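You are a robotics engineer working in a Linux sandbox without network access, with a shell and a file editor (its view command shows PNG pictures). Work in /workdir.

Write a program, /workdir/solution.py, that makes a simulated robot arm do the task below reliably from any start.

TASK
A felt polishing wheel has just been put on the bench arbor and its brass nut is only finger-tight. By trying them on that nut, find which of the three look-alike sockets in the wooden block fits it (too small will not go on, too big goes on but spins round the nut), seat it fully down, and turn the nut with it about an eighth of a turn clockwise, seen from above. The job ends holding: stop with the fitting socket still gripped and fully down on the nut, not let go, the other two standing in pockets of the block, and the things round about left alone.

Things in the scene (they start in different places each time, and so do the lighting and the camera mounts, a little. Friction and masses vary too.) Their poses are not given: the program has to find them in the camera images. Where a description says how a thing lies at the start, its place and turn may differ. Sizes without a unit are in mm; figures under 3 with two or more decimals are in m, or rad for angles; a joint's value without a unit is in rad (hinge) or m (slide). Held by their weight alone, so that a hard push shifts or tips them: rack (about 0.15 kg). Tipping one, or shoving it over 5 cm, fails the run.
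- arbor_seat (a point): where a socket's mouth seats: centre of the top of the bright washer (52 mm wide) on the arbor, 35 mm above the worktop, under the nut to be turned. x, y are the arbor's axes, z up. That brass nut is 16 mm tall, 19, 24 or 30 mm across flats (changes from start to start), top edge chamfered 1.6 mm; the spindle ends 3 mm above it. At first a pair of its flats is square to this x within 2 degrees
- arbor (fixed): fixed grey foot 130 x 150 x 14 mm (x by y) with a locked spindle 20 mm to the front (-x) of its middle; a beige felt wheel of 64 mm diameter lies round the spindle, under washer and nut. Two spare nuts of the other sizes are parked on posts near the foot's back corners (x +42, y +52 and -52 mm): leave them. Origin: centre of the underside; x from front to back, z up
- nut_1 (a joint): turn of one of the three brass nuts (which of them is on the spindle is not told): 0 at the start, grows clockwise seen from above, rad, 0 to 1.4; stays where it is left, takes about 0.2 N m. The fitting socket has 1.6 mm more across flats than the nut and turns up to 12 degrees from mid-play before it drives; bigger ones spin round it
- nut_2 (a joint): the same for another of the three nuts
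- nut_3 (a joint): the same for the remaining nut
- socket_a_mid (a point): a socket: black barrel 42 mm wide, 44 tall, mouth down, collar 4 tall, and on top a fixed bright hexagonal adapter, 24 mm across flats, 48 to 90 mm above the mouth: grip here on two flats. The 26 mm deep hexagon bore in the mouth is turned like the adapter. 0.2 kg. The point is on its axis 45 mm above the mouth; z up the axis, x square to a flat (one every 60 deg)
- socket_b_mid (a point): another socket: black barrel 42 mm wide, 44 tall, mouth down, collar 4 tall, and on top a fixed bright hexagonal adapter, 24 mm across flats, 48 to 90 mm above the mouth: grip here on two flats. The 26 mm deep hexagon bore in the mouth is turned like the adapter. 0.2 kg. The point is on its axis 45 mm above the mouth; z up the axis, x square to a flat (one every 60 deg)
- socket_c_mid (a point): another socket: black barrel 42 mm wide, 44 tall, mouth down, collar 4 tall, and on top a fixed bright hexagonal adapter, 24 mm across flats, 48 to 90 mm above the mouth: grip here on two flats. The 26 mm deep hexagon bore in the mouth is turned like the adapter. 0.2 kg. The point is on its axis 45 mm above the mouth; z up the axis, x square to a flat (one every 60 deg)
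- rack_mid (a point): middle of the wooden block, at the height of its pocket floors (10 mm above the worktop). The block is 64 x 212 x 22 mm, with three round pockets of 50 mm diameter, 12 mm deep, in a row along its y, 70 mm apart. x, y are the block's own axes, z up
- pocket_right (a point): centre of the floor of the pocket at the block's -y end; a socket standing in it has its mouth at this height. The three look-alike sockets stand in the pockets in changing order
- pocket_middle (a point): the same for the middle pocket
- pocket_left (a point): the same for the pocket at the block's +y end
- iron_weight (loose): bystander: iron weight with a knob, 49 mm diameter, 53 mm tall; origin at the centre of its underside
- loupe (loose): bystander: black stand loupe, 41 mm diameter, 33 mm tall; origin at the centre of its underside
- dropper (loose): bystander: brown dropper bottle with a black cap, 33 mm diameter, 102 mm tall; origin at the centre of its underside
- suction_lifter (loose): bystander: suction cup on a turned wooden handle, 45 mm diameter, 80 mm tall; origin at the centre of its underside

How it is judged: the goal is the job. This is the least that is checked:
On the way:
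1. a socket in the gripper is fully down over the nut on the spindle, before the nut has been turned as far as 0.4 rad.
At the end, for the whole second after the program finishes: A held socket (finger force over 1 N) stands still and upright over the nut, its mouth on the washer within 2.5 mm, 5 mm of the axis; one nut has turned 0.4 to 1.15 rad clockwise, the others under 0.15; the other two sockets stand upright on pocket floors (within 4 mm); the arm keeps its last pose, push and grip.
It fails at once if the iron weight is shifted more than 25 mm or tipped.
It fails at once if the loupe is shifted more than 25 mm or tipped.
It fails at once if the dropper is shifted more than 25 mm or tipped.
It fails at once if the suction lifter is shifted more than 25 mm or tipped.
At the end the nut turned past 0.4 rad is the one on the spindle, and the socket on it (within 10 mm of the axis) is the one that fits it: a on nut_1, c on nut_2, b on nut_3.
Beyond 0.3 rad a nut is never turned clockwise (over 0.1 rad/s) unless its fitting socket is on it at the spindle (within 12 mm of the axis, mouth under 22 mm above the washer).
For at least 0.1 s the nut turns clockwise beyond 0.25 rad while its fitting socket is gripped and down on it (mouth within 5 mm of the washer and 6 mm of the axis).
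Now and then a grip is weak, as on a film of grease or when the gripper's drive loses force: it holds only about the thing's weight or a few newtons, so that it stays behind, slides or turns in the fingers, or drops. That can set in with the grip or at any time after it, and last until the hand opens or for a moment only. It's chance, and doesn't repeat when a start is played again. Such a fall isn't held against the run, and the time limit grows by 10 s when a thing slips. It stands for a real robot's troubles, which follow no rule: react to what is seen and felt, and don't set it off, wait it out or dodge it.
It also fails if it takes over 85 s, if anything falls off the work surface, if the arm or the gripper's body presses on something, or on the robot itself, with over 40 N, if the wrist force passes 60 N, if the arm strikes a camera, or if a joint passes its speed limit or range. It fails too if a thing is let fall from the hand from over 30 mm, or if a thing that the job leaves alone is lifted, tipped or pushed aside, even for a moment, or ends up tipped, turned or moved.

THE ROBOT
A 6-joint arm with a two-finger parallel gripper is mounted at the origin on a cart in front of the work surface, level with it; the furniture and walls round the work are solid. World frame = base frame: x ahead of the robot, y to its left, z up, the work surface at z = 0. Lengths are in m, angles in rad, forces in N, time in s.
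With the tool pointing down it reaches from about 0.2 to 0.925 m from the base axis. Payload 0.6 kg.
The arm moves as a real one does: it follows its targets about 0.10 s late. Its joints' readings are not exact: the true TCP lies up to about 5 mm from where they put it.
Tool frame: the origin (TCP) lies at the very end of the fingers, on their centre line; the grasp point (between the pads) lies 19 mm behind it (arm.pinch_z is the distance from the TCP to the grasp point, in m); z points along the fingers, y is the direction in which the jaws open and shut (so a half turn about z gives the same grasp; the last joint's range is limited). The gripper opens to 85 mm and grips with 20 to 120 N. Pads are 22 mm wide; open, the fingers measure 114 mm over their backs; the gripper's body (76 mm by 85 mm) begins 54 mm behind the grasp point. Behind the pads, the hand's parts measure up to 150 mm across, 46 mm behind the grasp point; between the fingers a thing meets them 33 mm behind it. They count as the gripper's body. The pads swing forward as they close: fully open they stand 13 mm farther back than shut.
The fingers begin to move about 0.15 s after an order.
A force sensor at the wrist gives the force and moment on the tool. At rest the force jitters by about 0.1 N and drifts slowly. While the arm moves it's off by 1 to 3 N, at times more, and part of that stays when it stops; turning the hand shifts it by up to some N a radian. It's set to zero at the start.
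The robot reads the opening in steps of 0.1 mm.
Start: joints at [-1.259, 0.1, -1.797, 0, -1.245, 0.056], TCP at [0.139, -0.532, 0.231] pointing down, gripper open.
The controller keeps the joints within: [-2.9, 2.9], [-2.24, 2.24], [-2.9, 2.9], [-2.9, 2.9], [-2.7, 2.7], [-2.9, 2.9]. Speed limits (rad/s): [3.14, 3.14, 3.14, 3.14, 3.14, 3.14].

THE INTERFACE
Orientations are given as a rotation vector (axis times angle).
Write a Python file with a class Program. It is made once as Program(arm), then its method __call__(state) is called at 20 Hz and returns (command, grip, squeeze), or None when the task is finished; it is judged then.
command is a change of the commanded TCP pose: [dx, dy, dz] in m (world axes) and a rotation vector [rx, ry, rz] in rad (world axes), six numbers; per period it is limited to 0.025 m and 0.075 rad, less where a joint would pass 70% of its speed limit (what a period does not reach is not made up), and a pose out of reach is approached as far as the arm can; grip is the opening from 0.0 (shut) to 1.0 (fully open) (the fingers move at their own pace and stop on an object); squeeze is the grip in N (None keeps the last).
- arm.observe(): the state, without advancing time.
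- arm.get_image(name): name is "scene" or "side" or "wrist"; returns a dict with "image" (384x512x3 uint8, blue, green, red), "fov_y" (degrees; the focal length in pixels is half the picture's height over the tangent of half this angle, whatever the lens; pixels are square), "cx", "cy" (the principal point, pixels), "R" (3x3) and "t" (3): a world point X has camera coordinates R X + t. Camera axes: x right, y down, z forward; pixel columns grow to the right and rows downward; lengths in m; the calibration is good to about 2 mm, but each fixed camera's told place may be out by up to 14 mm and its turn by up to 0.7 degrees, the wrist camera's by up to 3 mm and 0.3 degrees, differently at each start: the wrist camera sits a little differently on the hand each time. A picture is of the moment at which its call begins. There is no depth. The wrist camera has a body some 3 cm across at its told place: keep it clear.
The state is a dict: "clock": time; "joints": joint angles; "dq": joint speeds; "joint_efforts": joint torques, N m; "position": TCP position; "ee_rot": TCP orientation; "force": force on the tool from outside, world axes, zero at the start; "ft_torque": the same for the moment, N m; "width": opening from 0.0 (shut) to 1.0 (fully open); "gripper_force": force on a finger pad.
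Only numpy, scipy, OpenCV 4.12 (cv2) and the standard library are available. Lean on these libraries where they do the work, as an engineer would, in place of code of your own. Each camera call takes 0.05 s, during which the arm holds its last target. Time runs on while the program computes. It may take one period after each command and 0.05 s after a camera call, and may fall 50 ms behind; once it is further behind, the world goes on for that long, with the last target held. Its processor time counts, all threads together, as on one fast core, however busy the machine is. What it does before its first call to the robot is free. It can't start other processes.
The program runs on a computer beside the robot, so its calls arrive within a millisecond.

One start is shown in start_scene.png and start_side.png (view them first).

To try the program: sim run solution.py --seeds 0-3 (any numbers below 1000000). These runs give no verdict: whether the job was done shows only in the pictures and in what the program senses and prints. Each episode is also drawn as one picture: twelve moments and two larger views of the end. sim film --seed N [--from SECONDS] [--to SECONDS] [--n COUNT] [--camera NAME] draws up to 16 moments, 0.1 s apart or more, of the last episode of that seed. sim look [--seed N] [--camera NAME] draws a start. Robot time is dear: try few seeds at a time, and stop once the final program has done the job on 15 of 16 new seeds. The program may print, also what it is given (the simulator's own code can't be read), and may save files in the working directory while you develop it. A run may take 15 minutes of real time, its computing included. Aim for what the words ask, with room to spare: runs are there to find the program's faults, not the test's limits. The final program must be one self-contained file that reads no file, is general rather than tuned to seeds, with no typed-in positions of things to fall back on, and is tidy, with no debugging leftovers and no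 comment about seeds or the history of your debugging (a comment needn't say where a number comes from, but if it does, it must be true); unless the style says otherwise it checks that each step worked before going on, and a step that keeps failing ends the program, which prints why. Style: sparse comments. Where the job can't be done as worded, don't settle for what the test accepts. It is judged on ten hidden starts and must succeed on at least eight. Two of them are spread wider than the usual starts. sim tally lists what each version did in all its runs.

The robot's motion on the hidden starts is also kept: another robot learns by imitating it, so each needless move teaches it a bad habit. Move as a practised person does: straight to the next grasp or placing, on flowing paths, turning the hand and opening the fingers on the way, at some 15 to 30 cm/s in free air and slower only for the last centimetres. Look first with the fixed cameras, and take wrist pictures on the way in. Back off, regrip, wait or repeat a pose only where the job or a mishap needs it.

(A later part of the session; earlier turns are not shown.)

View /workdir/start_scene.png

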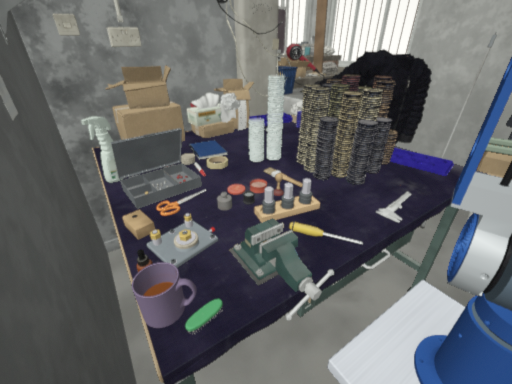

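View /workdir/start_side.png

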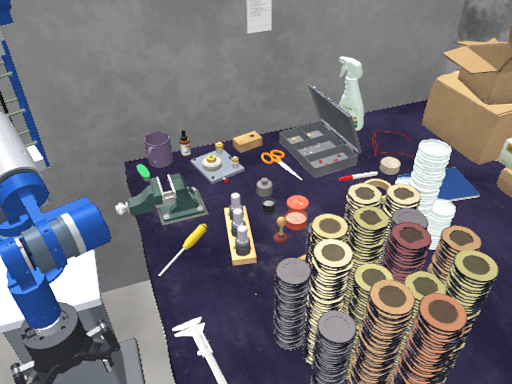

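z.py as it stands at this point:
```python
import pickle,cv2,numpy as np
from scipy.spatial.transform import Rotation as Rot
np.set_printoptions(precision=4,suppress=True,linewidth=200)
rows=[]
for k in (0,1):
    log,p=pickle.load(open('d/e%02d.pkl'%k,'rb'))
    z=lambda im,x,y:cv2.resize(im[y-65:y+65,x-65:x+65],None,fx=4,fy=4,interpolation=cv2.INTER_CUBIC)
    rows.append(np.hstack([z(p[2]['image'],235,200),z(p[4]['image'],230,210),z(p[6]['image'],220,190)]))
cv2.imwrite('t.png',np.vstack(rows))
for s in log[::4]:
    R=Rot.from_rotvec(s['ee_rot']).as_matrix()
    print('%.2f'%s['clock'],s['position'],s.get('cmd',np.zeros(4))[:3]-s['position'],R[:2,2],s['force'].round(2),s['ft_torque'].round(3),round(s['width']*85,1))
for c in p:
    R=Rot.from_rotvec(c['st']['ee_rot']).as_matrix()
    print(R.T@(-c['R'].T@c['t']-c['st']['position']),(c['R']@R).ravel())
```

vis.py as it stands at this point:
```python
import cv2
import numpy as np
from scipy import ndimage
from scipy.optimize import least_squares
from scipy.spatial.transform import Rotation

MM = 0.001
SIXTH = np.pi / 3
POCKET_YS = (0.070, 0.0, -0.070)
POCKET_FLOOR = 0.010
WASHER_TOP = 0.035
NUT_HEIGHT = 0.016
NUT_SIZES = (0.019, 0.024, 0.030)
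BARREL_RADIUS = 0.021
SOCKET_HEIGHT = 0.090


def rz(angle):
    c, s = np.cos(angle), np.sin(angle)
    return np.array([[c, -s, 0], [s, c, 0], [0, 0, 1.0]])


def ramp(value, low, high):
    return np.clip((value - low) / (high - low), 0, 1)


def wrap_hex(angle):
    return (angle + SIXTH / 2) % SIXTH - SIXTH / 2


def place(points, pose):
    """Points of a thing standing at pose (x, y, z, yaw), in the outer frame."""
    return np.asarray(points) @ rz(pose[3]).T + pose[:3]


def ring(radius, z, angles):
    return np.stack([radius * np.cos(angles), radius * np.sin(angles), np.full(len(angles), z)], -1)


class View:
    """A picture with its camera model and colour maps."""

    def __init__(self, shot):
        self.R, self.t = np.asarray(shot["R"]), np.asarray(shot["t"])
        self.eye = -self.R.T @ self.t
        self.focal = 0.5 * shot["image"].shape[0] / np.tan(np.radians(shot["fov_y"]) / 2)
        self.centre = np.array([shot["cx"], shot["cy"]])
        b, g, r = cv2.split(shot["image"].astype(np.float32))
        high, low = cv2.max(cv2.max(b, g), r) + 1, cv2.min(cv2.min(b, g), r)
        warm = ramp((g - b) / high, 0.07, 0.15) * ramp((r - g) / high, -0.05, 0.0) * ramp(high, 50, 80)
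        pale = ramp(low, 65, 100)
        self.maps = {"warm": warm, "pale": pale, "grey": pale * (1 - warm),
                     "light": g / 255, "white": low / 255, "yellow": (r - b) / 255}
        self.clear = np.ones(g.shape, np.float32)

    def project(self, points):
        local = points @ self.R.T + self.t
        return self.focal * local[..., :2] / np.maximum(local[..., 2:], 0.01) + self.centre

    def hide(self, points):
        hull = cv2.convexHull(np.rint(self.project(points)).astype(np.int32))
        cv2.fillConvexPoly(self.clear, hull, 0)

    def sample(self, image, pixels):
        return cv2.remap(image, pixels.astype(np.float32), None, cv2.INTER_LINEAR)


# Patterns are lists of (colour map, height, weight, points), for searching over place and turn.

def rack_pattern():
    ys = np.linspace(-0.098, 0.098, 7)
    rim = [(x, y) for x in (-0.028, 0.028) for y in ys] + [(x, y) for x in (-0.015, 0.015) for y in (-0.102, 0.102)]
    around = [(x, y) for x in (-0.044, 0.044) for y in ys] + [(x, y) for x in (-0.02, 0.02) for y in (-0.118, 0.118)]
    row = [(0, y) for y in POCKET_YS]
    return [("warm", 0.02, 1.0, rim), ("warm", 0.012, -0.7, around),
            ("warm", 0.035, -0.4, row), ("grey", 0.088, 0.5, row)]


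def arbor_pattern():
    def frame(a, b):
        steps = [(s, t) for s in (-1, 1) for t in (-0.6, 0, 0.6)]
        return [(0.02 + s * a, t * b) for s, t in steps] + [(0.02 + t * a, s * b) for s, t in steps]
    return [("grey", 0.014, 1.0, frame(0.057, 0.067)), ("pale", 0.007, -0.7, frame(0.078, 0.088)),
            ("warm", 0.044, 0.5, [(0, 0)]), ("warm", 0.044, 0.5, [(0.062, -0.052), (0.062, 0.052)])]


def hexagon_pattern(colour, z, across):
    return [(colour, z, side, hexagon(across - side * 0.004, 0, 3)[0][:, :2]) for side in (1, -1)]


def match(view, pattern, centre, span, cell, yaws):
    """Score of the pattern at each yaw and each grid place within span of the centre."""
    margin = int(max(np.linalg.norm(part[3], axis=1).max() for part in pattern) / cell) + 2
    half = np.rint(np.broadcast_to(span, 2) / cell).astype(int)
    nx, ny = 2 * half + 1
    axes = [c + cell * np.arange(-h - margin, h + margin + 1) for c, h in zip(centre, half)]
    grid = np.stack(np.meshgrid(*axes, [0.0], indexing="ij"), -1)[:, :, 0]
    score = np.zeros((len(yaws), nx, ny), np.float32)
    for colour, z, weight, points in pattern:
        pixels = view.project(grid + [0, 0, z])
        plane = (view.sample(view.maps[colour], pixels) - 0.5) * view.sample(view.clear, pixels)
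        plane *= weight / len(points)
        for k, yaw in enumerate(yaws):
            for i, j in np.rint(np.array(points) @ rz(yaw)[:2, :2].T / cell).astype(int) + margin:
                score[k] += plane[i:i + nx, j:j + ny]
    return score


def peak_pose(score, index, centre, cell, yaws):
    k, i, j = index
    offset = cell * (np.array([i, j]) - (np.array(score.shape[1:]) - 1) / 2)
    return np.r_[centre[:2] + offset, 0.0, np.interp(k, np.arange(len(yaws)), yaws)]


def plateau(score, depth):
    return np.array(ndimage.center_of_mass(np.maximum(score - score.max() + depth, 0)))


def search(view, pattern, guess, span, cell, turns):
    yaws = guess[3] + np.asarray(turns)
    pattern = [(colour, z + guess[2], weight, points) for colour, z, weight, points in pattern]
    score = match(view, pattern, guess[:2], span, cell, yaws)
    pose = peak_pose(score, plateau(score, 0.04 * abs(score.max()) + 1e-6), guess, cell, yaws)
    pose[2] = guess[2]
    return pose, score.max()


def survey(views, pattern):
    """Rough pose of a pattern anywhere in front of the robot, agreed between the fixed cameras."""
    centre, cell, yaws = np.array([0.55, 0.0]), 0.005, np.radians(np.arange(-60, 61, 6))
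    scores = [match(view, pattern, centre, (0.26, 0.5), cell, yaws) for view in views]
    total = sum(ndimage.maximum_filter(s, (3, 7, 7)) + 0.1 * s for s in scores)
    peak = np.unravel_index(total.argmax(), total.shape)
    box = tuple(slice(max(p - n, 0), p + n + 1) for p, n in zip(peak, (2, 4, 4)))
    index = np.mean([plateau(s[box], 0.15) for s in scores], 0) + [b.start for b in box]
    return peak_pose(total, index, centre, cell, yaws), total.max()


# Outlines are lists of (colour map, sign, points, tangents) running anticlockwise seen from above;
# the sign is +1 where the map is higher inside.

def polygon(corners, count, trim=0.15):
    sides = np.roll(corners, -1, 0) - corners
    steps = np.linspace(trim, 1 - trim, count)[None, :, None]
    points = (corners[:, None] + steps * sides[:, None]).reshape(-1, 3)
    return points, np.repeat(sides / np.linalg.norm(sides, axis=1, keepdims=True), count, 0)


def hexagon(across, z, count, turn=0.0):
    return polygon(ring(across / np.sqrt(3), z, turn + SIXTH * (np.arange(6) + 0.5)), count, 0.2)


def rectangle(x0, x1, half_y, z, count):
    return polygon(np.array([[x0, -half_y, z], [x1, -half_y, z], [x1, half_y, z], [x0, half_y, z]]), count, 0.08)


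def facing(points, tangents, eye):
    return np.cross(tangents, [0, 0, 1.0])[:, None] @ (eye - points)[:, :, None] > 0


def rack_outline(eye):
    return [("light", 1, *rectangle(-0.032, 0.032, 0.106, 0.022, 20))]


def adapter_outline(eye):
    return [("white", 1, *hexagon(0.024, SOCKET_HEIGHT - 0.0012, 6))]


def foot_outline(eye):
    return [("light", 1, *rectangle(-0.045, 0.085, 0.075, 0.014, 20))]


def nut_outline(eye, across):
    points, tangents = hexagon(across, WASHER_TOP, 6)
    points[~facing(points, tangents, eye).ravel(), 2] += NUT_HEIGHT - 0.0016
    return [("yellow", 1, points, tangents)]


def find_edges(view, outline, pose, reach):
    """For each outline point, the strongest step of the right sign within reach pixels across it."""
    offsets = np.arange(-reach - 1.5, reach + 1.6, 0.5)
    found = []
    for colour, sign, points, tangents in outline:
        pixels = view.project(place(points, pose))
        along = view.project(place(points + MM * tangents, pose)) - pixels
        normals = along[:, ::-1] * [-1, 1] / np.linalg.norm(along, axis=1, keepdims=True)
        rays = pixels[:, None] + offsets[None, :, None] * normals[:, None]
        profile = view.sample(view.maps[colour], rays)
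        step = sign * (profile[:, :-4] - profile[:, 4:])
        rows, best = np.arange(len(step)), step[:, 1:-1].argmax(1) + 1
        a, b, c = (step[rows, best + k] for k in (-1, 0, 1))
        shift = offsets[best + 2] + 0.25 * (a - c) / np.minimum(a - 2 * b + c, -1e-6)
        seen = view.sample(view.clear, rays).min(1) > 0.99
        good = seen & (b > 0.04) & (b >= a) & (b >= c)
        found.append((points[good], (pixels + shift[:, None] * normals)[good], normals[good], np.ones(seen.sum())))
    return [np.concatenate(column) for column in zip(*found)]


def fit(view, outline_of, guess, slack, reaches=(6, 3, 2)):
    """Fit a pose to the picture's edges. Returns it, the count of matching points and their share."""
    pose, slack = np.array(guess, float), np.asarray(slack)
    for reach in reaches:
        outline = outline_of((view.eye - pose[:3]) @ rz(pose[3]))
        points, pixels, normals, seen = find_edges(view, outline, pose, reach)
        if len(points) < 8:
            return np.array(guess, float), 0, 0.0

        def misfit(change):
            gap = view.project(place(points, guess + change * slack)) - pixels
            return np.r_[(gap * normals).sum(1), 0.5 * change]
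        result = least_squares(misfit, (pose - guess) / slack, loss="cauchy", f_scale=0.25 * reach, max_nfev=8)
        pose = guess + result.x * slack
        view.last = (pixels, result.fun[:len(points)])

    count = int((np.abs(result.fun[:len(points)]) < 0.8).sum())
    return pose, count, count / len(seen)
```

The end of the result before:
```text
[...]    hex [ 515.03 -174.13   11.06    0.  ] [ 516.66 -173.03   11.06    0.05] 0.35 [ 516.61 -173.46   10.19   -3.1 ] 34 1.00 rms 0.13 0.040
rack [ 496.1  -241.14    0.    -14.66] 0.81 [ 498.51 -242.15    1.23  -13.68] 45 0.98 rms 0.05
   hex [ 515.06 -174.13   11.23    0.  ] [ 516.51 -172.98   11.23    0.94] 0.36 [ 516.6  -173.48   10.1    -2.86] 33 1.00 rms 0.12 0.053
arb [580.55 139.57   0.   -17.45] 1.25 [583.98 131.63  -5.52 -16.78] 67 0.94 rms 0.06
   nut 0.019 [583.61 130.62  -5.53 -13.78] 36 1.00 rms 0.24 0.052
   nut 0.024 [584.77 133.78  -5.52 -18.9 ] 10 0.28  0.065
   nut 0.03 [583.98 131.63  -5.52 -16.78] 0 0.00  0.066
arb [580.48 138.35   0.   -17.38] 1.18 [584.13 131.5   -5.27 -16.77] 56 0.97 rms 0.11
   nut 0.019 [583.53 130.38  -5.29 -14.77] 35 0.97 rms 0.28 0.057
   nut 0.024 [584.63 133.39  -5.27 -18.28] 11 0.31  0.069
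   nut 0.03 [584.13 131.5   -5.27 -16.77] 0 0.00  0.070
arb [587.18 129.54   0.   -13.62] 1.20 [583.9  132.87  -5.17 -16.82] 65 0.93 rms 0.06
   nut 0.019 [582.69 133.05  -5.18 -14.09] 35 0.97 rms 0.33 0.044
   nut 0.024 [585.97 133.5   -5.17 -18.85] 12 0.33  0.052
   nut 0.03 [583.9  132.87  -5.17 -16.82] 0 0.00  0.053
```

```bash
cd /workdir; rm d/e0*; sed -i 's/rectangle(-0.045, 0.085, 0.075, 0.014, 20)/rectangle(-0.044, 0.084, 0.074, 0.014, 20)/' vis.py; (cat vis.py; cat <<'E'
import pickle,glob
U=np.array([1e3,1e3,1e3,57.3])
class Program:
    def __init__(s,arm):
        s.arm=arm; s.g=s.run(); s.log=[]; s.pics=[]; s.grip=1.0; s.v=np.zeros(3)
        np.set_printoptions(precision=2,suppress=True,linewidth=200)
    def __call__(s,st):
        s.st=st; s.log.append(st)
        r=next(s.g,None)
        if r is None:
            pickle.dump((s.log,s.pics),open('/workdir/d/e%s.pkl'%s.tag,'wb'))
        return r
    def pic(s):
        st=s.arm.observe(); c=s.arm.get_image('wrist'); c['st']=st; s.pics.append(c)
        v=View(c);R=Rotation.from_rotvec(st['ee_rot']).as_matrix(); w=st['width']*.085/2
        box=lambda x,y,z:np.array([[a,b,d] for a in x for b in y for d in z])@R.T+st['position']
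        for q in(1,-1):
            v.hide(box((-.014,.014),(q*(w-.003),q*(w+.016)),(-.05,.002)))
            v.hide(box((-.02,.02),(q*(w-.003),q*.075),(-.08,-.035)))
        return v
    def go(s,p,yaw,T,lin=False):
        n=max(int(T*20),1); p0=s.p.copy(); y0=s.yaw
        for i in range(1,n+1):
            u=i/n
            if not lin: u=u*u*(3-2*u)
            q=p0+(np.array(p)-p0)*u; y=y0+(yaw-y0)*u
            c=np.r_[q-s.p,0,0,y-s.yaw]; s.p=q; s.yaw=y; s.st['cmd']=np.r_[q,y]
            yield c,s.grip,70
    def run(s):
        cams=[View(s.arm.get_image(n)) for n in('scene','side')]
        r=survey(cams,rack_pattern())[0];a=survey(cams,arbor_pattern())[0]
        s.tag='%d'%(r[0]*1e4);print(s.tag)
        s.p=s.st['position'].copy(); R=Rotation.from_rotvec(s.st['ee_rot']).as_matrix(); s.yaw=np.arctan2(R[1,0],R[0,0])
        L=place([0,.07,0],r)
        s.grip=.55
        yield from s.go([.33,-.27,.23],0,1.6)
        yield from s.go([*L[:2],.15],1.15,1.6)
        yield from s.go(s.p,s.yaw,.2);v=s.pic()
        r,_=search(v,rack_pattern(),r,.03,.002,np.radians(np.arange(-8,9,2)))
        r,n,sh=fit(v,rack_outline,r,[.01,.01,.004,.1],(8,4,2))
        g=np.r_[place([0,.07,.01],r),0]
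        h,_=search(v,hexagon_pattern('white',.089,.024),g,.007,.0007,np.radians(np.arange(-30,30,5)))
        h,n,sh=fit(v,adapter_outline,h,[.005,.005,.01,.2],(3,2));print(r*U,h*U,sh)
        yaw=1.15+wrap_hex(h[3]-np.pi/2-1.15)
        yield from s.go([*h[:2],.115],yaw,.7)
        yield from s.go([*h[:2],.065],yaw,.8)
        yield from s.go(s.p,s.yaw,.2);v=s.pic()
        s.grip=0
        yield from s.go(s.p,s.yaw,.9);v=s.pic()
        yield from s.go([*h[:2],.175],yaw,1.);v=s.pic()
        yaw=1.15+wrap_hex(a[3]-np.pi/2-1.15)
        yield from s.go([*(a[:2]-.05*rz(yaw)[:2,0]),.175],yaw,1.6)
        yield from s.go(s.p,s.yaw,.2);v=s.pic()
        a,_=search(v,arbor_pattern(),a,.03,.002,np.radians(np.arange(-8,9,2)))
        a,n,sh=fit(v,foot_outline,a,[.01,.01,.004,.1],(8,4,2));print(a*U,sh)
        n=max([fit(v,lambda e:nut_outline(e,q),a,[.002,.002,.0001,.2],(3,2))+(q,) for q in NUT_SIZES],key=lambda f:f[1]);print(n[0]*U,n[1:])
        n=n[0];yaw=yaw+wrap_hex(n[3]-np.pi/2-yaw)
        yield from s.go([*n[:2],.14],yaw,.8)
        yield from s.go(s.p,s.yaw,.2);v=s.pic()
        yield from s.go([*n[:2],.115],yaw,.6)
        yield from s.go(s.p,s.yaw,.3);v=s.pic()
        f0=s.st['force'].copy()
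        while s.st['force'][2]-f0[2]<12 and np.linalg.norm(s.st['force']-f0)<25 and s.p[2]>.08:
            yield from s.go(s.p-[0,0,.0004],yaw,.05)
        yield from s.go(s.p,s.yaw,.4);v=s.pic()
        if s.p[2]<.097:
            yield from s.go(s.p+[0,0,.001],s.yaw,.2)
            yield from s.go(s.p,s.yaw-.9,2,True)
            yield from s.go(s.p,s.yaw,.4);v=s.pic()
E
) > ex.py; sim run ex.py --seeds 0-2; ls d/e*
```

```text
seed 0: ran (19.12 s, 0.07 s of it while the program computed)
  peaks (forces smoothed over 0.04 s; joint_speed as a share of its limit): {'wrist_N': 12.05, 'joint_speed': 0.23}
  printed:
    4869
    [ 498.52 -242.05    1.71  -13.68] [ 516.54 -173.43   10.43   -3.17] 1.0
    [584.19 131.91  -1.29 -16.83] 0.85
    [584.48 131.57  -1.3  -14.  ] (36, 1.0, 0.019)
seed 1: ran (18.35 s)
  peaks (forces smoothed over 0.04 s; joint_speed as a share of its limit): {'wrist_N': 13.46, 'joint_speed': 0.32}
  printed:
    5821
    [581.21 -80.65   2.57  -6.39] [589.05 -12.76   9.22   6.35] 0.9722222222222222
    [537.03 251.07  -2.26  15.31] 0.9855072463768116
    [536.86 251.34  -2.28  17.68] (34, 0.9444444444444444, 0.024)
seed 2: ran (14.48 s, 0.08 s of it while the program computed)
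  peaks (forces smoothed over 0.04 s; joint_speed as a share of its limit): {'wrist_N': 12.38, 'joint_speed': 0.2}
  printed:
    5533
    [554.62 -99.38   1.33  -4.76] [556.63 -35.86   1.45 -14.76] 0.8333333333333334
    [543.23 180.47  -2.5  -14.32] 0.85
    [543.18 179.86  -2.52 -17.3 ] (32, 0.8888888888888888, 0.03)
seed 0 drawn, picture: /workdir/pics/film_21_0.png
seed 1 drawn, picture: /workdir/pics/film_21_1.png
seed 2 drawn, picture: /workdir/pics/film_21_2.png
3 run
d/e4869.pkl
d/e5533.pkl
d/e5821.pkl
```

```bash
cd /workdir; cat > z.py <<'E'
import pickle,cv2,numpy as np,glob
from scipy.spatial.transform import Rotation as Rot
np.set_printoptions(precision=2,suppress=True,linewidth=200)
rows=[]
for f in sorted(glob.glob('d/e*')):
    log,p=pickle.load(open(f,'rb'))
    z=lambda im,x,y:cv2.resize(im[y-100:y+100,x-100:x+100],None,fx=2,fy=2,interpolation=cv2.INTER_CUBIC)
    rows.append(np.hstack([z(p[i]['image'],210,250) for i in (2,4,5,7)]))
    print(f)
    t0=p[6]['st']['clock']
    for i,s in enumerate(log[:-1]):
      if (s['clock']>t0 and (i%4==0 or (s['clock']>p[7]['st']['clock']-.8 and s['clock']<p[7]['st']['clock']))) or (f[3]=='4' and p[1]['st']['clock']<s['clock']<p[3]['st']['clock']and i%2):
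        print('%.2f'%s['clock'],s['position']*1e3,(s['cmd'][:3]-s['position'])*1e3,'%.2f'%s['cmd'][3],s['force'],(s['ft_torque']*100).round(0),round(s['width']*85,1),round(s['gripper_force'],1))
cv2.imwrite('t.png',np.vstack(rows))
E
python3 z.py
```

View /workdir/t.png

```text
d/e4869.pkl
5.42 [ 516.46 -173.45   65.14] [ 0.08  0.02 -0.14] 1.52 [-3.4  -9.03  0.03] [-30.  12.   9.] 46.7 0.0
5.53 [ 516.47 -173.45   65.14] [ 0.07  0.02 -0.14] 1.52 [-3.38 -9.15  0.04] [-31.  11.   9.] 46.7 0.0
5.62 [ 516.47 -173.45   65.14] [ 0.07  0.02 -0.14] 1.52 [-3.44 -8.77  0.1 ] [-30.  12.  10.] 33.6 0.0
5.72 [ 516.66 -173.53   65.36] [-0.12  0.1  -0.36] 1.52 [-2.35 -9.15  3.52] [-30.   7.   9.] 22.7 69.6
5.83 [ 516.67 -173.52   65.37] [-0.13  0.09 -0.37] 1.52 [-3.32 -9.    1.96] [-31.  22.   9.] 22.7 69.5
5.92 [ 516.67 -173.52   65.37] [-0.13  0.09 -0.37] 1.52 [-3.2  -8.87  2.06] [-31.  21.   9.] 22.7 69.5
6.03 [ 516.67 -173.52   65.38] [-0.13  0.09 -0.38] 1.52 [-3.24 -8.89  2.06] [-30.  22.  10.] 22.7 69.5
6.12 [ 516.67 -173.52   65.38] [-0.13  0.09 -0.38] 1.52 [-3.32 -8.95  2.02] [-31.  21.   9.] 22.7 69.5
6.22 [ 516.67 -173.52   65.38] [-0.13  0.09 -0.38] 1.52 [-3.43 -8.96  1.78] [-31.  21.   9.] 22.7 69.5
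6.38 [ 516.67 -173.52   65.38] [-0.13  0.09  2.7 ] 1.52 [-3.09 -8.87  1.3 ] [-31.  20.   9.] 22.7 69.5
6.47 [ 515.98 -173.32   66.28] [ 0.57 -0.11 10.16] 1.52 [-3.54 -8.66 -1.94] [-30.  10.   9.] 22.7 68.9
6.58 [ 514.87 -173.02   72.01] [ 1.67 -0.41 16.75] 1.52 [-4.33 -9.24 -2.62] [-29.  13.   9.] 22.7 68.9
6.67 [ 515.57 -173.21   83.64] [ 0.97 -0.22 20.08] 1.52 [-2.92 -9.25 -1.64] [-30.  11.   9.] 22.7 68.9
6.78 [ 516.28 -173.41   98.58] [ 0.26 -0.02 21.42] 1.52 [-3.61 -9.41 -2.3 ] [-30.  11.   9.] 22.7 68.9
6.88 [ 516.62 -173.5   114.9 ] [-0.08  0.07 21.38] 1.52 [-2.44 -9.35 -0.33] [-30.  11.   9.] 22.7 68.9
6.97 [ 516.73 -173.53  131.41] [-0.19  0.1  19.83] 1.52 [-3.06 -8.92 -0.99] [-29.  13.   9.] 22.7 68.9
7.08 [ 516.83 -173.55  147.06] [-0.29  0.13 16.5 ] 1.52 [-3.26 -8.9  -0.59] [-30.  11.   9.] 22.7 68.9
7.17 [ 516.9  -173.57  160.35] [-0.36  0.15 11.57] 1.52 [-3.85 -8.17 -0.86] [-30.  11.   9.] 22.7 68.9
7.28 [ 516.91 -173.58  169.98] [-0.37  0.15  5.02] 1.52 [-3.35 -9.21 -1.9 ] [-31.  11.   9.] 22.7 68.9
11.32 [584.5  131.55 115.06] [-0.02  0.02 -1.26] 1.33 [-4.45 -8.46 -2.05] [-29.  14.   9.] 22.7 69.0
11.53 [584.7  131.61 114.05] [-0.22 -0.04 -1.85] 1.33 [-4.16 -8.49 -2.16] [-29.  14.   9.] 22.7 69.0
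11.72 [584.51 131.56 112.09] [-0.03  0.01 -1.49] 1.33 [-3.83 -8.62 -1.34] [-29.  13.   8.] 22.7 69.0
11.93 [584.48 131.55 110.4 ] [-0.01  0.02 -1.4 ] 1.33 [-3.68 -8.67 -1.6 ] [-28.  13.   9.] 22.7 69.0
12.12 [584.48 131.55 108.78] [ 0.    0.02 -1.38] 1.33 [-3.61 -8.61 -1.71] [-29.  14.   9.] 22.7 69.0
12.32 [584.47 131.55 107.17] [ 0.01  0.02 -1.37] 1.33 [-4.18 -7.92 -1.72] [-28.  15.   8.] 22.7 69.0
12.53 [584.47 131.55 105.57] [ 0.01  0.03 -1.37] 1.33 [-4.   -7.9  -1.77] [-28.  14.   9.] 22.7 69.0
12.72 [584.47 131.55 103.97] [ 0.01  0.03 -1.37] 1.33 [-3.99 -8.21 -1.53] [-28.  14.   8.] 22.7 69.0
12.93 [584.47 131.55 102.37] [ 0.01  0.03 -1.37] 1.33 [-3.88 -8.63 -1.81] [-29.  14.   9.] 22.7 69.0
13.12 [584.47 131.55 100.77] [ 0.01  0.03 -1.37] 1.33 [-3.99 -8.4  -1.32] [-29.  13.   9.] 22.7 69.0
13.32 [584.47 131.55  99.17] [ 0.01  0.02 -1.37] 1.33 [-4.03 -8.82 -1.79] [-30.  15.   9.] 22.7 69.0
13.53 [584.47 131.55  97.57] [ 0.01  0.03 -1.37] 1.33 [-4.33 -8.11 -1.64] [-28.  15.   9.] 22.7 69.0
13.72 [584.47 131.55  95.97] [ 0.01  0.03 -1.37] 1.33 [-4.46 -8.45 -1.8 ] [-29.  14.   9.] 22.7 69.0
13.93 [584.47 131.55  94.37] [ 0.01  0.02 -1.37] 1.33 [-4.18 -8.63 -1.4 ] [-29.  15.   9.] 22.7 69.0
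14.12 [584.47 131.55  92.77] [ 0.01  0.03 -1.37] 1.33 [-4.15 -8.09 -1.61] [-29.  15.   9.] 22.7 69.0
14.32 [584.47 131.55  91.17] [ 0.01  0.02 -1.37] 1.33 [-3.98 -8.17 -1.79] [-29.  15.   9.] 22.7 69.0
14.38 [584.47 131.55  90.77] [ 0.01  0.03 -1.37] 1.33 [-4.02 -8.64 -1.47] [-30.  14.   9.] 22.7 69.0
14.43 [584.47 131.55  90.37] [ 0.01  0.02 -1.37] 1.33 [-4.11 -8.47 -1.88] [-30.  14.   9.] 22.7 69.0
14.47 [584.57 131.57  90.19] [-0.09 -0.   -1.59] 1.33 [-4.46 -8.31  2.97] [-28.  33.   8.] 22.7 69.5
14.53 [584.6  131.59  90.18] [-0.12 -0.01 -1.98] 1.33 [-5.14 -8.32  4.09] [-28.  46.   8.] 22.7 69.6
14.57 [584.76 131.62  90.16] [-0.28 -0.05 -2.36] 1.33 [-5.28 -8.73  6.  ] [-35.  57.   8.] 22.7 69.9
14.62 [584.94 131.63  90.14] [-0.46 -0.06 -2.74] 1.33 [-5.66 -8.77  8.  ] [-33.  68.   9.] 22.7 70.2
14.68 [585.07 131.65  90.13] [-0.59 -0.08 -3.13] 1.33 [-5.89 -8.52  9.66] [-35.  77.   8.] 22.7 70.4
14.72 [585.23 131.67  90.12] [-0.75 -0.1  -3.12] 1.33 [-6.27 -8.84 10.93] [-37.  84.   8.] 22.7 70.6
14.78 [585.44 131.7   90.11] [-0.96 -0.12 -3.11] 1.33 [-6.08 -8.74 12.02] [-37.  88.   8.] 22.7 70.7
14.82 [585.59 131.72  90.12] [-1.11 -0.15 -3.12] 1.33 [-6.32 -8.61 11.83] [-39.  87.   8.] 22.7 70.7
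14.88 [585.65 131.73  90.12] [-1.17 -0.15 -3.12] 1.33 [-6.19 -8.82 11.67] [-40.  88.   9.] 22.7 70.7
14.93 [585.65 131.73  90.12] [-1.17 -0.16 -3.12] 1.33 [-6.07 -8.83 11.67] [-40.  88.   9.] 22.7 70.7
14.97 [585.65 131.73  90.12] [-1.17 -0.16 -3.12] 1.33 [-6.2  -8.76 11.73] [-40.  89.   9.] 22.7 70.7
15.03 [585.65 131.73  90.12] [-1.17 -0.16 -3.12] 1.33 [-6.3  -8.89 11.82] [-39.  88.   7.] 22.7 70.7
15.07 [585.65 131.73  90.12] [-1.17 -0.16 -3.12] 1.33 [-6.21 -8.82 11.8 ] [-40.  88.   9.] 22.7 70.7
15.12 [585.65 131.73  90.12] [-1.17 -0.16 -2.97] 1.33 [-6.31 -8.77 11.81] [-40.  89.   9.] 22.7 70.7
15.38 [585.64 131.72  90.13] [-1.16 -0.15 -2.13] 1.30 [-5.86 -8.89 10.31] [-42.  80.   9.] 22.7 70.6
15.57 [585.91 131.67  90.17] [-1.43 -0.1  -2.17] 1.21 [-4.35 -9.52  8.18] [-44.  29.  11.] 22.7 70.2
15.78 [585.94 131.67  90.17] [-1.46 -0.1  -2.17] 1.12 [-4.21 -8.03  7.52] [-42.  27.  11.] 22.7 70.2
15.97 [585.94 131.67  90.18] [-1.46 -0.1  -2.18] 1.03 [-4.69 -7.58  7.46] [-41.  28.  10.] 22.7 70.2
16.18 [585.94 131.67  90.18] [-1.46 -0.1  -2.18] 0.94 [-5.1  -7.83  7.88] [-41.  29.  11.] 22.7 70.2
16.38 [585.94 131.67  90.17] [-1.46 -0.1  -2.17] 0.85 [-5.74 -8.2   7.51] [-39.  30.  10.] 22.7 70.2
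16.57 [585.94 131.67  90.17] [-1.46 -0.1  -2.17] 0.76 [-5.74 -7.11  7.52] [-39.  31.  10.] 22.7 70.2
16.77 [585.94 131.67  90.17] [-1.46 -0.1  -2.17] 0.67 [-5.97 -6.44  7.89] [-38.  31.   9.] 22.7 70.2
16.98 [585.94 131.67  90.18] [-1.46 -0.1  -2.18] 0.58 [-6.08 -6.26  7.7 ] [-36.  31.  10.] 22.7 70.2
17.18 [585.94 131.67  90.17] [-1.46 -0.1  -2.17] 0.49 [-5.77 -5.53  8.  ] [-35.  32.   8.] 22.7 70.2
17.38 [585.95 131.68  90.17] [-1.47 -0.1  -2.17] 0.43 [-5.75 -5.67  6.93] [-34.  32.  10.] 22.7 70.2
17.57 [585.95 131.68  90.18] [-1.47 -0.1  -2.18] 0.43 [-6.09 -5.27  7.26] [-32.  31.   9.] 22.7 70.2
d/e5533.pkl
11.33 [543.19 179.87 115.07] [-0.01 -0.01 -1.27] 1.27 [-1.86  1.23 -2.4 ] [-2. -0.  0.] 22.7 68.7
11.53 [543.38 179.94 114.04] [-0.21 -0.08 -1.84] 1.27 [-1.49  1.19 -2.38] [-2. -0.  1.] 22.7 68.7
11.73 [543.2  179.87 112.09] [-0.02 -0.01 -1.49] 1.27 [-1.46  1.46 -2.15] [-2. -1.  1.] 22.7 68.7
11.93 [543.17 179.86 110.4 ] [ 0.  -0.  -1.4] 1.27 [-1.29  1.43 -1.7 ] [-2. -2.  1.] 22.7 68.7
12.13 [543.16 179.86 108.78] [ 0.01  0.   -1.38] 1.27 [-1.33  1.49 -2.76] [-2. -0.  1.] 22.7 68.7
12.33 [543.16 179.85 107.18] [ 0.02  0.   -1.38] 1.27 [-1.21  1.35 -2.19] [-2. -1.  1.] 22.7 68.7
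12.38 [543.16 179.85 106.78] [ 0.02  0.   -1.38] 1.27 [-1.61  1.4  -2.01] [-2. -1.  1.] 22.7 68.7
12.43 [543.16 179.85 106.38] [ 0.02  0.   -1.38] 1.27 [-1.65  1.22 -2.  ] [-2. -1.  1.] 22.7 68.7
12.48 [543.21 179.88 106.1 ] [-0.03 -0.02 -1.5 ] 1.27 [-1.98  1.25  0.71] [ 1. 16.  0.] 22.7 69.0
12.53 [543.25 179.9  106.03] [-0.07 -0.04 -1.83] 1.27 [-2.62  1.39  2.25] [-0. 29.  0.] 22.7 69.3
12.58 [543.36 179.94 105.98] [-0.19 -0.08 -2.18] 1.27 [-2.92  1.02  3.81] [-8. 37. -0.] 22.7 69.5
12.63 [543.52 179.99 105.92] [-0.34 -0.14 -2.52] 1.27 [-3.47  0.61  6.33] [-15.  52.   0.] 22.7 69.8
12.68 [543.6  180.03 105.86] [-0.43 -0.17 -2.86] 1.27 [-4.32  0.88  8.69] [-19.  70.  -1.] 22.7 70.0
12.73 [543.65 180.05 105.82] [-0.47 -0.19 -2.82] 1.27 [-4.63  0.8  10.13] [-18.  85.  -1.] 22.7 70.3
12.78 [543.69 180.07 105.78] [-0.52 -0.21 -2.78] 1.27 [-5.18  1.02 11.61] [-19.  97.   0.] 22.7 70.4
12.83 [543.75 180.09 105.77] [-0.57 -0.23 -2.77] 1.27 [-5.24  0.99 11.98] [-23.  99.  -1.] 22.7 70.5
12.88 [543.76 180.09 105.77] [-0.58 -0.23 -2.77] 1.27 [-5.31  0.74 11.92] [-22. 101.  -1.] 22.7 70.5
12.93 [543.76 180.09 105.77] [-0.58 -0.24 -2.77] 1.27 [-5.57  0.52 11.89] [-23. 101.  -1.] 22.7 70.5
12.98 [543.76 180.09 105.77] [-0.58 -0.24 -2.77] 1.27 [-5.48  0.63 11.66] [-24. 102.  -1.] 22.7 70.5
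13.03 [543.76 180.09 105.77] [-0.58 -0.24 -2.77] 1.27 [-5.23  0.66 11.78] [-23. 103.  -0.] 22.7 70.5
13.08 [543.76 180.09 105.77] [-0.59 -0.24 -2.77] 1.27 [-5.3   0.6  11.73] [-24. 102.  -0.] 22.7 70.5
d/e5821.pkl
11.25 [536.82 251.42 115.07] [ 0.04 -0.08 -1.27] 0.83 [-0.5   5.82 -2.22] [2. 1. 8.] 22.3 74.3
11.45 [537.02 251.53 114.05] [-0.16 -0.19 -1.85] 0.83 [-0.52  5.42 -2.41] [2. 1. 9.] 22.3 74.3
11.65 [536.86 251.38 112.09] [-0.   -0.05 -1.49] 0.83 [-0.74  5.39 -2.31] [2. 1. 9.] 22.3 74.3
11.85 [537.14 251.28 110.61] [-0.29  0.06 -1.61] 0.83 [-0.53  4.87 -0.81] [-12. -12.   8.] 22.3 74.5
12.05 [537.87 251.1  109.61] [-1.02  0.24 -2.21] 0.83 [0.9  3.91 1.01] [-40. -41.   8.] 22.3 74.8
12.25 [538.21 250.64 107.93] [-1.35  0.69 -2.13] 0.83 [2.77 2.74 1.28] [-84. -93.   6.] 22.3 74.8
12.45 [538.39 250.24 106.44] [-1.54  1.1  -2.24] 0.83 [ 4.07  0.88 -0.77] [-120. -123.    6.] 22.3 74.5
12.65 [538.3  249.79 104.08] [-1.44  1.54 -1.48] 0.83 [ 4.52  1.36 -0.62] [-117. -133.    5.] 22.3 74.5
12.85 [538.33 249.74 102.5 ] [-1.47  1.59 -1.5 ] 0.83 [ 4.69  1.24 -0.94] [-118. -133.    5.] 22.3 74.5
13.05 [538.36 249.73 100.92] [-1.5   1.61 -1.52] 0.83 [ 4.32  0.92 -0.77] [-119. -134.    4.] 22.3 74.5
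13.25 [538.39 249.72  99.34] [-1.53  1.61 -1.54] 0.83 [ 4.91  1.23 -0.81] [-120. -134.    3.] 22.3 74.5
13.45 [538.41 249.72  97.76] [-1.55  1.62 -1.56] 0.83 [ 4.61  0.39 -0.79] [-120. -135.    4.] 22.3 74.5
13.55 [538.42 249.71  96.96] [-1.56  1.62 -1.56] 0.83 [ 4.77  1.   -0.79] [-120. -135.    4.] 22.3 74.5
13.60 [538.42 249.71  96.57] [-1.56  1.62 -1.57] 0.83 [ 4.7   0.58 -1.02] [-120. -134.    4.] 22.3 74.5
13.65 [538.42 249.71  96.17] [-1.57  1.62 -1.57] 0.83 [ 5.06  0.84 -1.19] [-121. -134.    3.] 22.3 74.5
13.70 [538.43 249.71  95.77] [-1.57  1.63 -1.57] 0.83 [ 4.61  0.75 -1.47] [-120. -135.    4.] 22.3 74.5
13.75 [538.5  249.71  95.7 ] [-1.64  1.63 -1.9 ] 0.83 [3.83 0.65 3.78] [-116. -108.    5.] 22.3 75.2
13.80 [538.55 249.73  95.7 ] [-1.69  1.61 -2.3 ] 0.83 [3.4  0.46 4.68] [-121.  -96.    5.] 22.3 75.3
13.85 [538.6  249.75  95.68] [-1.74  1.58 -2.68] 0.83 [2.81 0.26 6.33] [-127.  -82.    5.] 22.3 75.5
13.90 [538.65 249.77  95.67] [-1.8   1.57 -3.07] 0.83 [2.19 0.08 8.39] [-129.  -67.    6.] 22.3 75.8
13.95 [538.72 249.79  95.65] [-1.86  1.54 -3.05] 0.83 [ 1.44 -0.23 10.17] [-131.  -54.    5.] 22.3 76.0
14.00 [538.8  249.84  95.64] [-1.95  1.49 -3.04] 0.83 [ 1.36 -0.23 11.53] [-127.  -44.    6.] 22.3 76.2
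14.05 [538.84 249.87  95.63] [-1.98  1.47 -3.03] 0.83 [ 1.09 -0.09 11.67] [-126.  -37.    6.] 22.3 76.2
14.10 [538.84 249.87  95.63] [-1.98  1.47 -3.03] 0.83 [ 0.67 -0.05 11.8 ] [-128.  -37.    6.] 22.3 76.2
14.15 [538.85 249.87  95.63] [-1.99  1.46 -3.03] 0.83 [ 0.97 -0.25 11.77] [-127.  -36.    5.] 22.3 76.2
14.20 [538.85 249.87  95.63] [-1.99  1.46 -3.03] 0.83 [ 0.94 -0.12 11.77] [-127.  -35.    7.] 22.3 76.2
14.25 [538.85 249.87  95.63] [-1.99  1.46 -3.03] 0.83 [ 0.83 -0.14 11.91] [-128.  -36.    7.] 22.3 76.2
14.30 [538.85 249.87  95.63] [-1.99  1.46 -3.03] 0.83 [ 0.95 -0.23 11.86] [-128.  -35.    7.] 22.3 76.2
14.50 [538.85 249.87  95.64] [-1.99  1.46 -2.19] 0.83 [ 0.8  -0.06 11.68] [-128.  -35.    7.] 22.3 76.2
14.70 [538.82 249.9   95.63] [-1.96  1.44 -2.03] 0.76 [2.05 1.03 9.41] [-96. -48.  10.] 22.3 75.9
14.90 [538.89 249.9   95.63] [-2.03  1.44 -2.03] 0.67 [ 2.94 -0.65  8.77] [-125.  -75.   17.] 22.3 75.8
15.10 [538.96 249.57  95.64] [-2.11  1.77 -2.04] 0.58 [ 2.53 -2.5   9.15] [-153.  -73.   17.] 22.3 75.8
15.30 [538.95 249.51  95.63] [-2.1   1.83 -2.03] 0.49 [ 2.23 -0.56  8.04] [-142.  -63.   31.] 22.3 75.8
15.50 [538.92 249.52  95.63] [-2.07  1.81 -2.03] 0.40 [ 2.9  -0.59  8.1 ] [-127.  -54.   30.] 22.3 75.8
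15.70 [538.9  249.54  95.62] [-2.04  1.79 -2.02] 0.31 [ 1.96 -0.78  7.29] [-110.  -46.   30.] 22.3 75.7
15.90 [538.88 249.57  95.61] [-2.02  1.76 -2.01] 0.22 [ 2.5  -0.02  6.93] [-105.  -43.   29.] 22.3 75.7
16.10 [538.85 249.62  95.59] [-1.99  1.72 -1.99] 0.13 [ 2.   -0.61  7.24] [-99. -42.  29.] 22.3 75.7
16.30 [538.82 249.66  95.58] [-1.96  1.68 -1.98] 0.04 [2.82 0.89 7.42] [-94. -43.  29.] 22.3 75.6
16.50 [538.8  249.71  95.58] [-1.94  1.63 -1.98] -0.05 [ 2.8  -0.07  6.78] [-87. -45.  29.] 22.3 75.6
16.70 [538.79 249.75  95.57] [-1.94  1.59 -1.97] -0.07 [3.22 0.26 6.77] [-82. -49.  27.] 22.3 75.6
16.90 [538.79 249.75  95.57] [-1.93  1.58 -1.97] -0.07 [3.53 0.19 6.7 ] [-81. -48.  27.] 22.3 75.6
```

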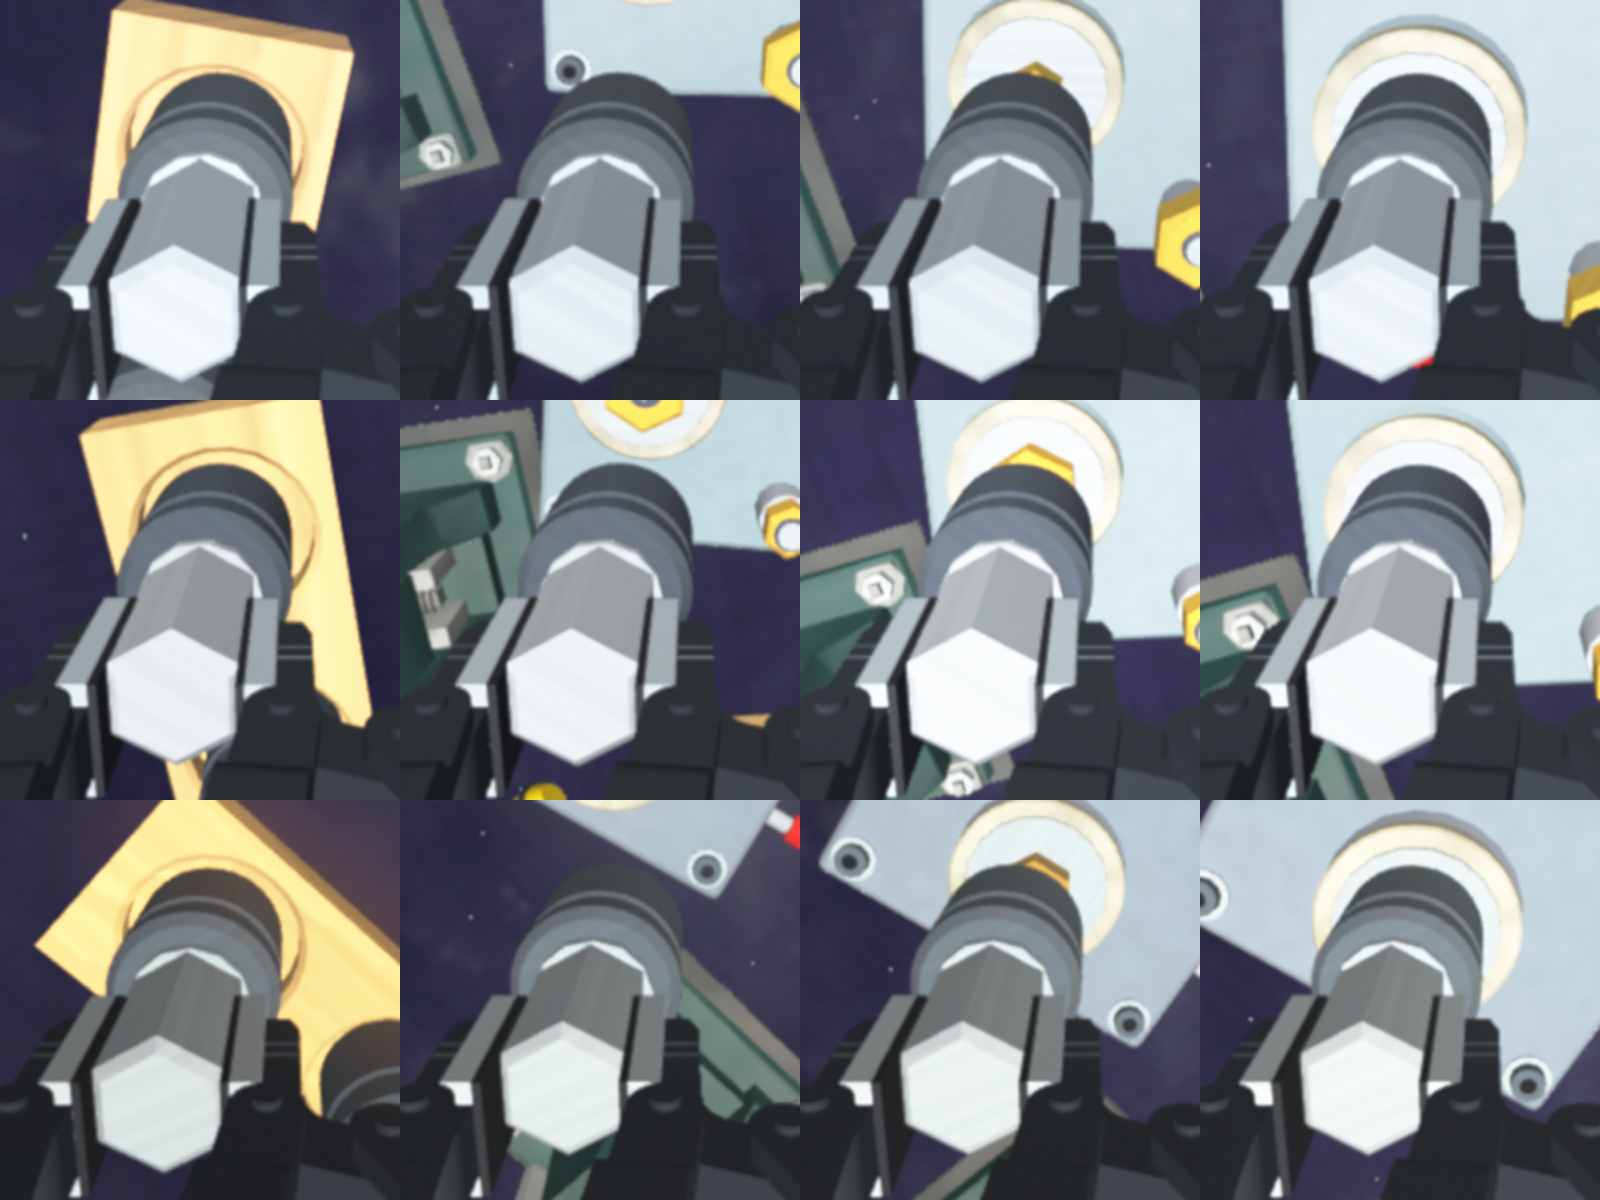

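```bash
cd /workdir; cat > z.py <<'E'
from vis import *
import pickle,glob
np.set_printoptions(precision=2,suppress=True,linewidth=200)
U=np.array([1e3,1e3,1e3,57.3])
log,p=pickle.load(open('d/e5821.pkl','rb'))
for s in log:
    if 5.4<s['clock']<8: print('%.2f'%s['clock'],s['position']*1e3,s['force'],(s['ft_torque']*100).round(0),round(s['width']*85,1),round(s['gripper_force'],1))
def mouth(eye):
    a=np.arctan2(eye[1],eye[0])+np.linspace(-1.2,1.2,24)
    return [("light",-1,ring(.021,0,a),ring(1,0,a+np.pi/2))]
for f in sorted(glob.glob('d/e*')):
    log,p=pickle.load(open(f,'rb'));print(f)
    for i,c in enumerate(p):
        if i==0: continue
        v=View(c);st=c['st'];R=Rotation.from_rotvec(st['ee_rot']).as_matrix()@np.diag([1,-1,-1])
        v.t=v.t+v.R@st['position'];v.R=v.R@R;v.eye=-v.R.T@v.t
        h,_=search(v,hexagon_pattern('white',.089,.024),np.array([0,0,-.055,np.pi/2]),.008,.0007,[0,1e-3])
        h,n,sh=fit(v,adapter_outline,h,[.005,.005,.01,.2],(5,3,2))
        m,n2,sh2=fit(v,mouth,h,[.005,.005,.00001,.001],(5,3,2)); r=np.median(abs(v.last[1]))
        m2,n2,sh2=fit(v,mouth,m,[.005,.005,.03,.001],(2,2))
        print(i,h*U,n,m*U,n2,'%.2f'%r,m2*U)
E
python3 z.py
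```

```text
5.45 [588.96 -12.79  65.13] [-0.22  5.6   0.27] [ 2. -1.  9.] 46.7 0.0
5.50 [588.96 -12.78  65.12] [-0.1   5.56  0.22] [2. 0. 8.] 40.9 0.0
5.55 [588.96 -12.79  65.12] [-0.17  5.7   0.35] [ 3. -0.  9.] 33.6 0.0
5.60 [589.1  -12.87  65.2 ] [0.37 4.31 1.06] [-19. -11.   9.] 26.1 0.4
5.65 [589.29 -12.78  65.39] [-0.05  5.3   4.57] [11. -8.  8.] 22.7 70.9
5.70 [589.31 -12.75  65.41] [-0.41  5.31  1.27] [1. 0. 9.] 22.7 70.2
5.75 [589.33 -12.75  65.41] [-0.14  5.75  1.2 ] [5. 3. 9.] 22.7 70.2
5.80 [589.32 -12.75  65.41] [-0.26  5.49  1.26] [4. 3. 9.] 22.7 70.2
5.85 [589.32 -12.75  65.41] [-0.29  5.54  1.22] [5. 3. 8.] 22.7 70.2
5.90 [589.32 -12.75  65.41] [-0.24  5.49  1.27] [5. 4. 8.] 22.7 70.2
5.95 [589.32 -12.75  65.41] [-0.37  5.54  1.04] [5. 2. 9.] 22.7 70.2
6.00 [589.32 -12.75  65.41] [-0.58  5.29  1.24] [4. 2. 9.] 22.7 70.2
6.05 [589.32 -12.75  65.41] [-0.27  5.65  1.16] [4. 3. 9.] 22.7 70.2
6.10 [589.32 -12.75  65.41] [-0.42  5.51  1.42] [5. 4. 9.] 22.7 70.2
6.15 [589.32 -12.75  65.41] [-0.36  5.47  1.25] [5. 3. 8.] 22.7 70.2
6.20 [589.32 -12.75  65.41] [-0.29  5.59  1.32] [4. 2. 9.] 22.7 70.2
6.30 [589.32 -12.75  65.41] [-0.22  5.37  1.17] [5. 1. 8.] 22.7 70.2
6.35 [589.15 -12.75  65.45] [-0.28  5.3  -2.75] [ 2. -3.  9.] 22.7 69.9
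6.40 [588.46 -12.77  66.14] [ 0.04  6.13 -2.15] [ 3. -4.  9.] 22.7 69.8
6.45 [587.51 -12.8   68.02] [ 0.16  5.36 -3.67] [2. 2. 9.] 22.7 69.8
6.50 [587.13 -12.81  71.62] [-0.07  4.76 -3.73] [2. 3. 8.] 22.7 69.8
6.55 [587.37 -12.81  76.86] [-0.57  6.74 -2.21] [3. 2. 9.] 22.7 69.8
6.60 [587.87 -12.79  83.33] [-0.43  5.67 -3.66] [ 3. -0.  8.] 22.7 69.8
6.65 [588.36 -12.78  90.63] [-0.27  4.35 -2.67] [3. 0. 9.] 22.7 69.8
6.70 [588.72 -12.77  98.45] [-2.08  2.81 -1.68] [3. 1. 8.] 22.7 69.8
6.75 [588.96 -12.76 106.59] [ 0.51  5.36 -1.95] [2. 0. 8.] 22.7 69.8
6.80 [589.11 -12.75 114.89] [-1.19  6.34 -4.47] [3. 1. 8.] 22.7 69.8
6.85 [589.2  -12.75 123.21] [-0.32  6.23 -3.45] [2. 1. 9.] 22.7 69.8
6.90 [589.26 -12.75 131.45] [-0.12  5.26 -3.06] [3. 1. 9.] 22.7 69.8
6.95 [589.31 -12.75 139.43] [-2.22  5.93 -1.78] [2. 1. 9.] 22.7 69.8
7.00 [589.35 -12.75 147.  ] [-0.73  5.14 -2.28] [ 3. -0.  8.] 22.7 69.8
7.05 [589.38 -12.75 153.98] [ 0.73  5.57 -2.69] [3. 1. 9.] 22.7 69.8
7.10 [589.4  -12.75 160.23] [-0.85  6.1  -1.51] [2. 1. 9.] 22.7 69.8
7.15 [589.41 -12.75 165.59] [-0.56  7.2  -1.68] [3. 1. 9.] 22.7 69.8
7.20 [589.42 -12.75 169.9 ] [-0.98  5.82 -2.33] [2. 1. 9.] 22.7 69.8
7.25 [589.43 -12.75 173.  ] [-0.39  5.22 -2.  ] [2. 2. 9.] 22.7 69.8
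7.35 [589.32 -12.75 175.32] [-0.58  5.14 -1.88] [3. 0. 9.] 22.7 69.8
7.40 [589.14 -12.6  175.33] [-0.12  4.76 -2.29] [-1.  0.  8.] 22.7 69.8
7.45 [588.87 -11.68 175.33] [ 0.27  4.97 -1.68] [-3. -2.  9.] 22.7 69.8
7.50 [588.02  -9.68 175.23] [ 0.06  4.49 -1.42] [-4. -2.  8.] 22.7 69.8
7.55 [586.62  -6.54 175.1 ] [-0.56  3.98 -2.31] [-4. -1.  9.] 22.7 69.8
7.60 [584.95  -2.28 175.02] [-0.17  4.96 -2.73] [-3. -0.  8.] 22.7 69.8
7.65 [582.98   3.03 175.01] [-0.64  3.83 -2.03] [-3. -1.  8.] 22.7 69.8
7.70 [580.69   9.26 175.06] [-0.5   4.08 -1.76] [-1. -1.  8.] 22.7 69.8
7.75 [578.12  16.27 175.13] [-1.1   3.52 -0.72] [-0. -1.  9.] 23.0 53.0
7.80 [575.36  23.96 175.26] [-1.37  4.56  0.36] [-0. -1.  9.] 23.6 20.0
7.85 [572.32  32.27 175.31] [-2.18  6.68 -3.25] [5. 7. 8.] 22.3 74.2
7.90 [569.02  41.08 175.29] [-0.99  5.22 -2.02] [0. 2. 9.] 22.3 74.1
7.95 [565.61  50.3  175.33] [ 1.28  5.87 -1.21] [0. 0. 8.] 22.3 74.1
d/e4869.pkl
1 [ -0.41  -0.37 -56.3   90.58] 35 [ -1.44   0.57 -56.3   90.58] 24 0.04 [ -1.72   0.65 -57.39  90.58]
2 [ -0.58  -0.22 -56.85  90.64] 30 [ -1.55   0.67 -56.85  90.64] 24 0.04 [ -1.74   0.73 -57.61  90.64]
3 [ -0.83  -0.16 -57.28  90.57] 28 [ -1.6    0.64 -57.28  90.57] 24 0.08 [ -1.86   0.71 -58.33  90.57]
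4 [ -0.67  -0.18 -56.91  90.78] 30 [ -1.45   0.44 -56.91  90.78] 15 0.13 [ -1.37   0.42 -56.58  90.78]
5 [ -0.68  -0.18 -56.95  90.76] 30 [ -1.53   0.62 -56.95  90.76] 23 0.11 [ -2.07   0.77 -59.08  90.76]
6 [ -0.6   -0.21 -56.83  90.65] 29 [ -1.56   0.64 -56.83  90.65] 24 0.06 [ -2.01   0.76 -58.63  90.65]
7 [ -0.43  -0.26 -56.54  90.69] 29 [ -1.66   0.76 -56.54  90.69] 24 0.06 [ -2.1    0.88 -58.19  90.69]
8 [ -0.88  -0.13 -57.34  90.28] 30 [ -1.85   0.67 -57.34  90.28] 24 0.09 [ -2.07   0.73 -58.17  90.28]
d/e5533.pkl
1 [  2.13  -1.23 -57.53  89.71] 33 [  1.03  -0.76 -57.53  89.71] 24 0.05 [  0.64  -0.68 -59.15  89.71]
2 [  1.49   0.55 -58.74  89.85] 26 [  0.74   0.57 -58.74  89.85] 24 0.07 [  0.51   0.6  -59.65  89.85]
3 [  1.58   0.44 -58.55  89.9 ] 31 [  0.79   0.46 -58.55  89.9 ] 21 0.05 [  0.5    0.5  -59.74  89.9 ]
4 [  1.63   0.41 -58.49  89.98] 31 [  0.87   0.43 -58.49  89.98] 24 0.05 [  0.64   0.49 -59.43  89.98]
5 [  1.7    0.45 -58.46  89.69] 27 [  0.74   0.48 -58.46  89.69] 23 0.16 [  0.16   0.63 -60.85  89.69]
6 [  1.71   0.38 -58.42  89.84] 31 [  0.74   0.49 -58.42  89.84] 24 0.10 [  0.19   0.61 -60.71  89.84]
7 [  1.99   0.31 -58.06  90.11] 30 [  0.45   0.66 -58.06  90.11] 24 0.08 [ -0.03   0.78 -59.99  90.11]
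d/e5821.pkl
1 [  1.44   0.28 -56.45  90.57] 36 [ -0.02   0.87 -56.45  90.57] 24 0.09 [ -0.29   0.95 -57.51  90.57]
2 [  1.2    2.71 -56.98  89.45] 28 [ -0.15   3.36 -56.98  89.45] 24 0.07 [ -0.6    3.5  -58.74  89.45]
3 [  1.2    2.76 -57.01  89.33] 26 [ -0.14   3.41 -57.01  89.33] 22 0.09 [ -0.56   3.51 -58.66  89.33]
4 [  0.93   2.63 -62.75  89.24] 30 [  0.93   2.63 -62.75  89.24] 0 0.36 [  0.93   2.63 -62.75  89.24]
5 [  1.42   2.73 -61.96  89.5 ] 24 [ -0.45   3.29 -61.96  89.5 ] 23 0.14 [ -1.03   3.46 -64.34  89.5 ]
6 [  1.56   2.59 -61.67  89.62] 24 [ -0.43   3.29 -61.67  89.62] 24 0.10 [ -1.03   3.46 -64.13  89.62]
7 [  1.6    2.58 -61.59  89.7 ] 24 [ -0.66   3.09 -61.59  89.7 ] 24 0.15 [ -1.45   3.34 -64.71  89.7 ]
8 [  1.5    2.61 -61.74  89.55] 24 [ -0.33   3.08 -61.74  89.55] 24 0.12 [ -0.99   3.29 -64.49  89.55]
```

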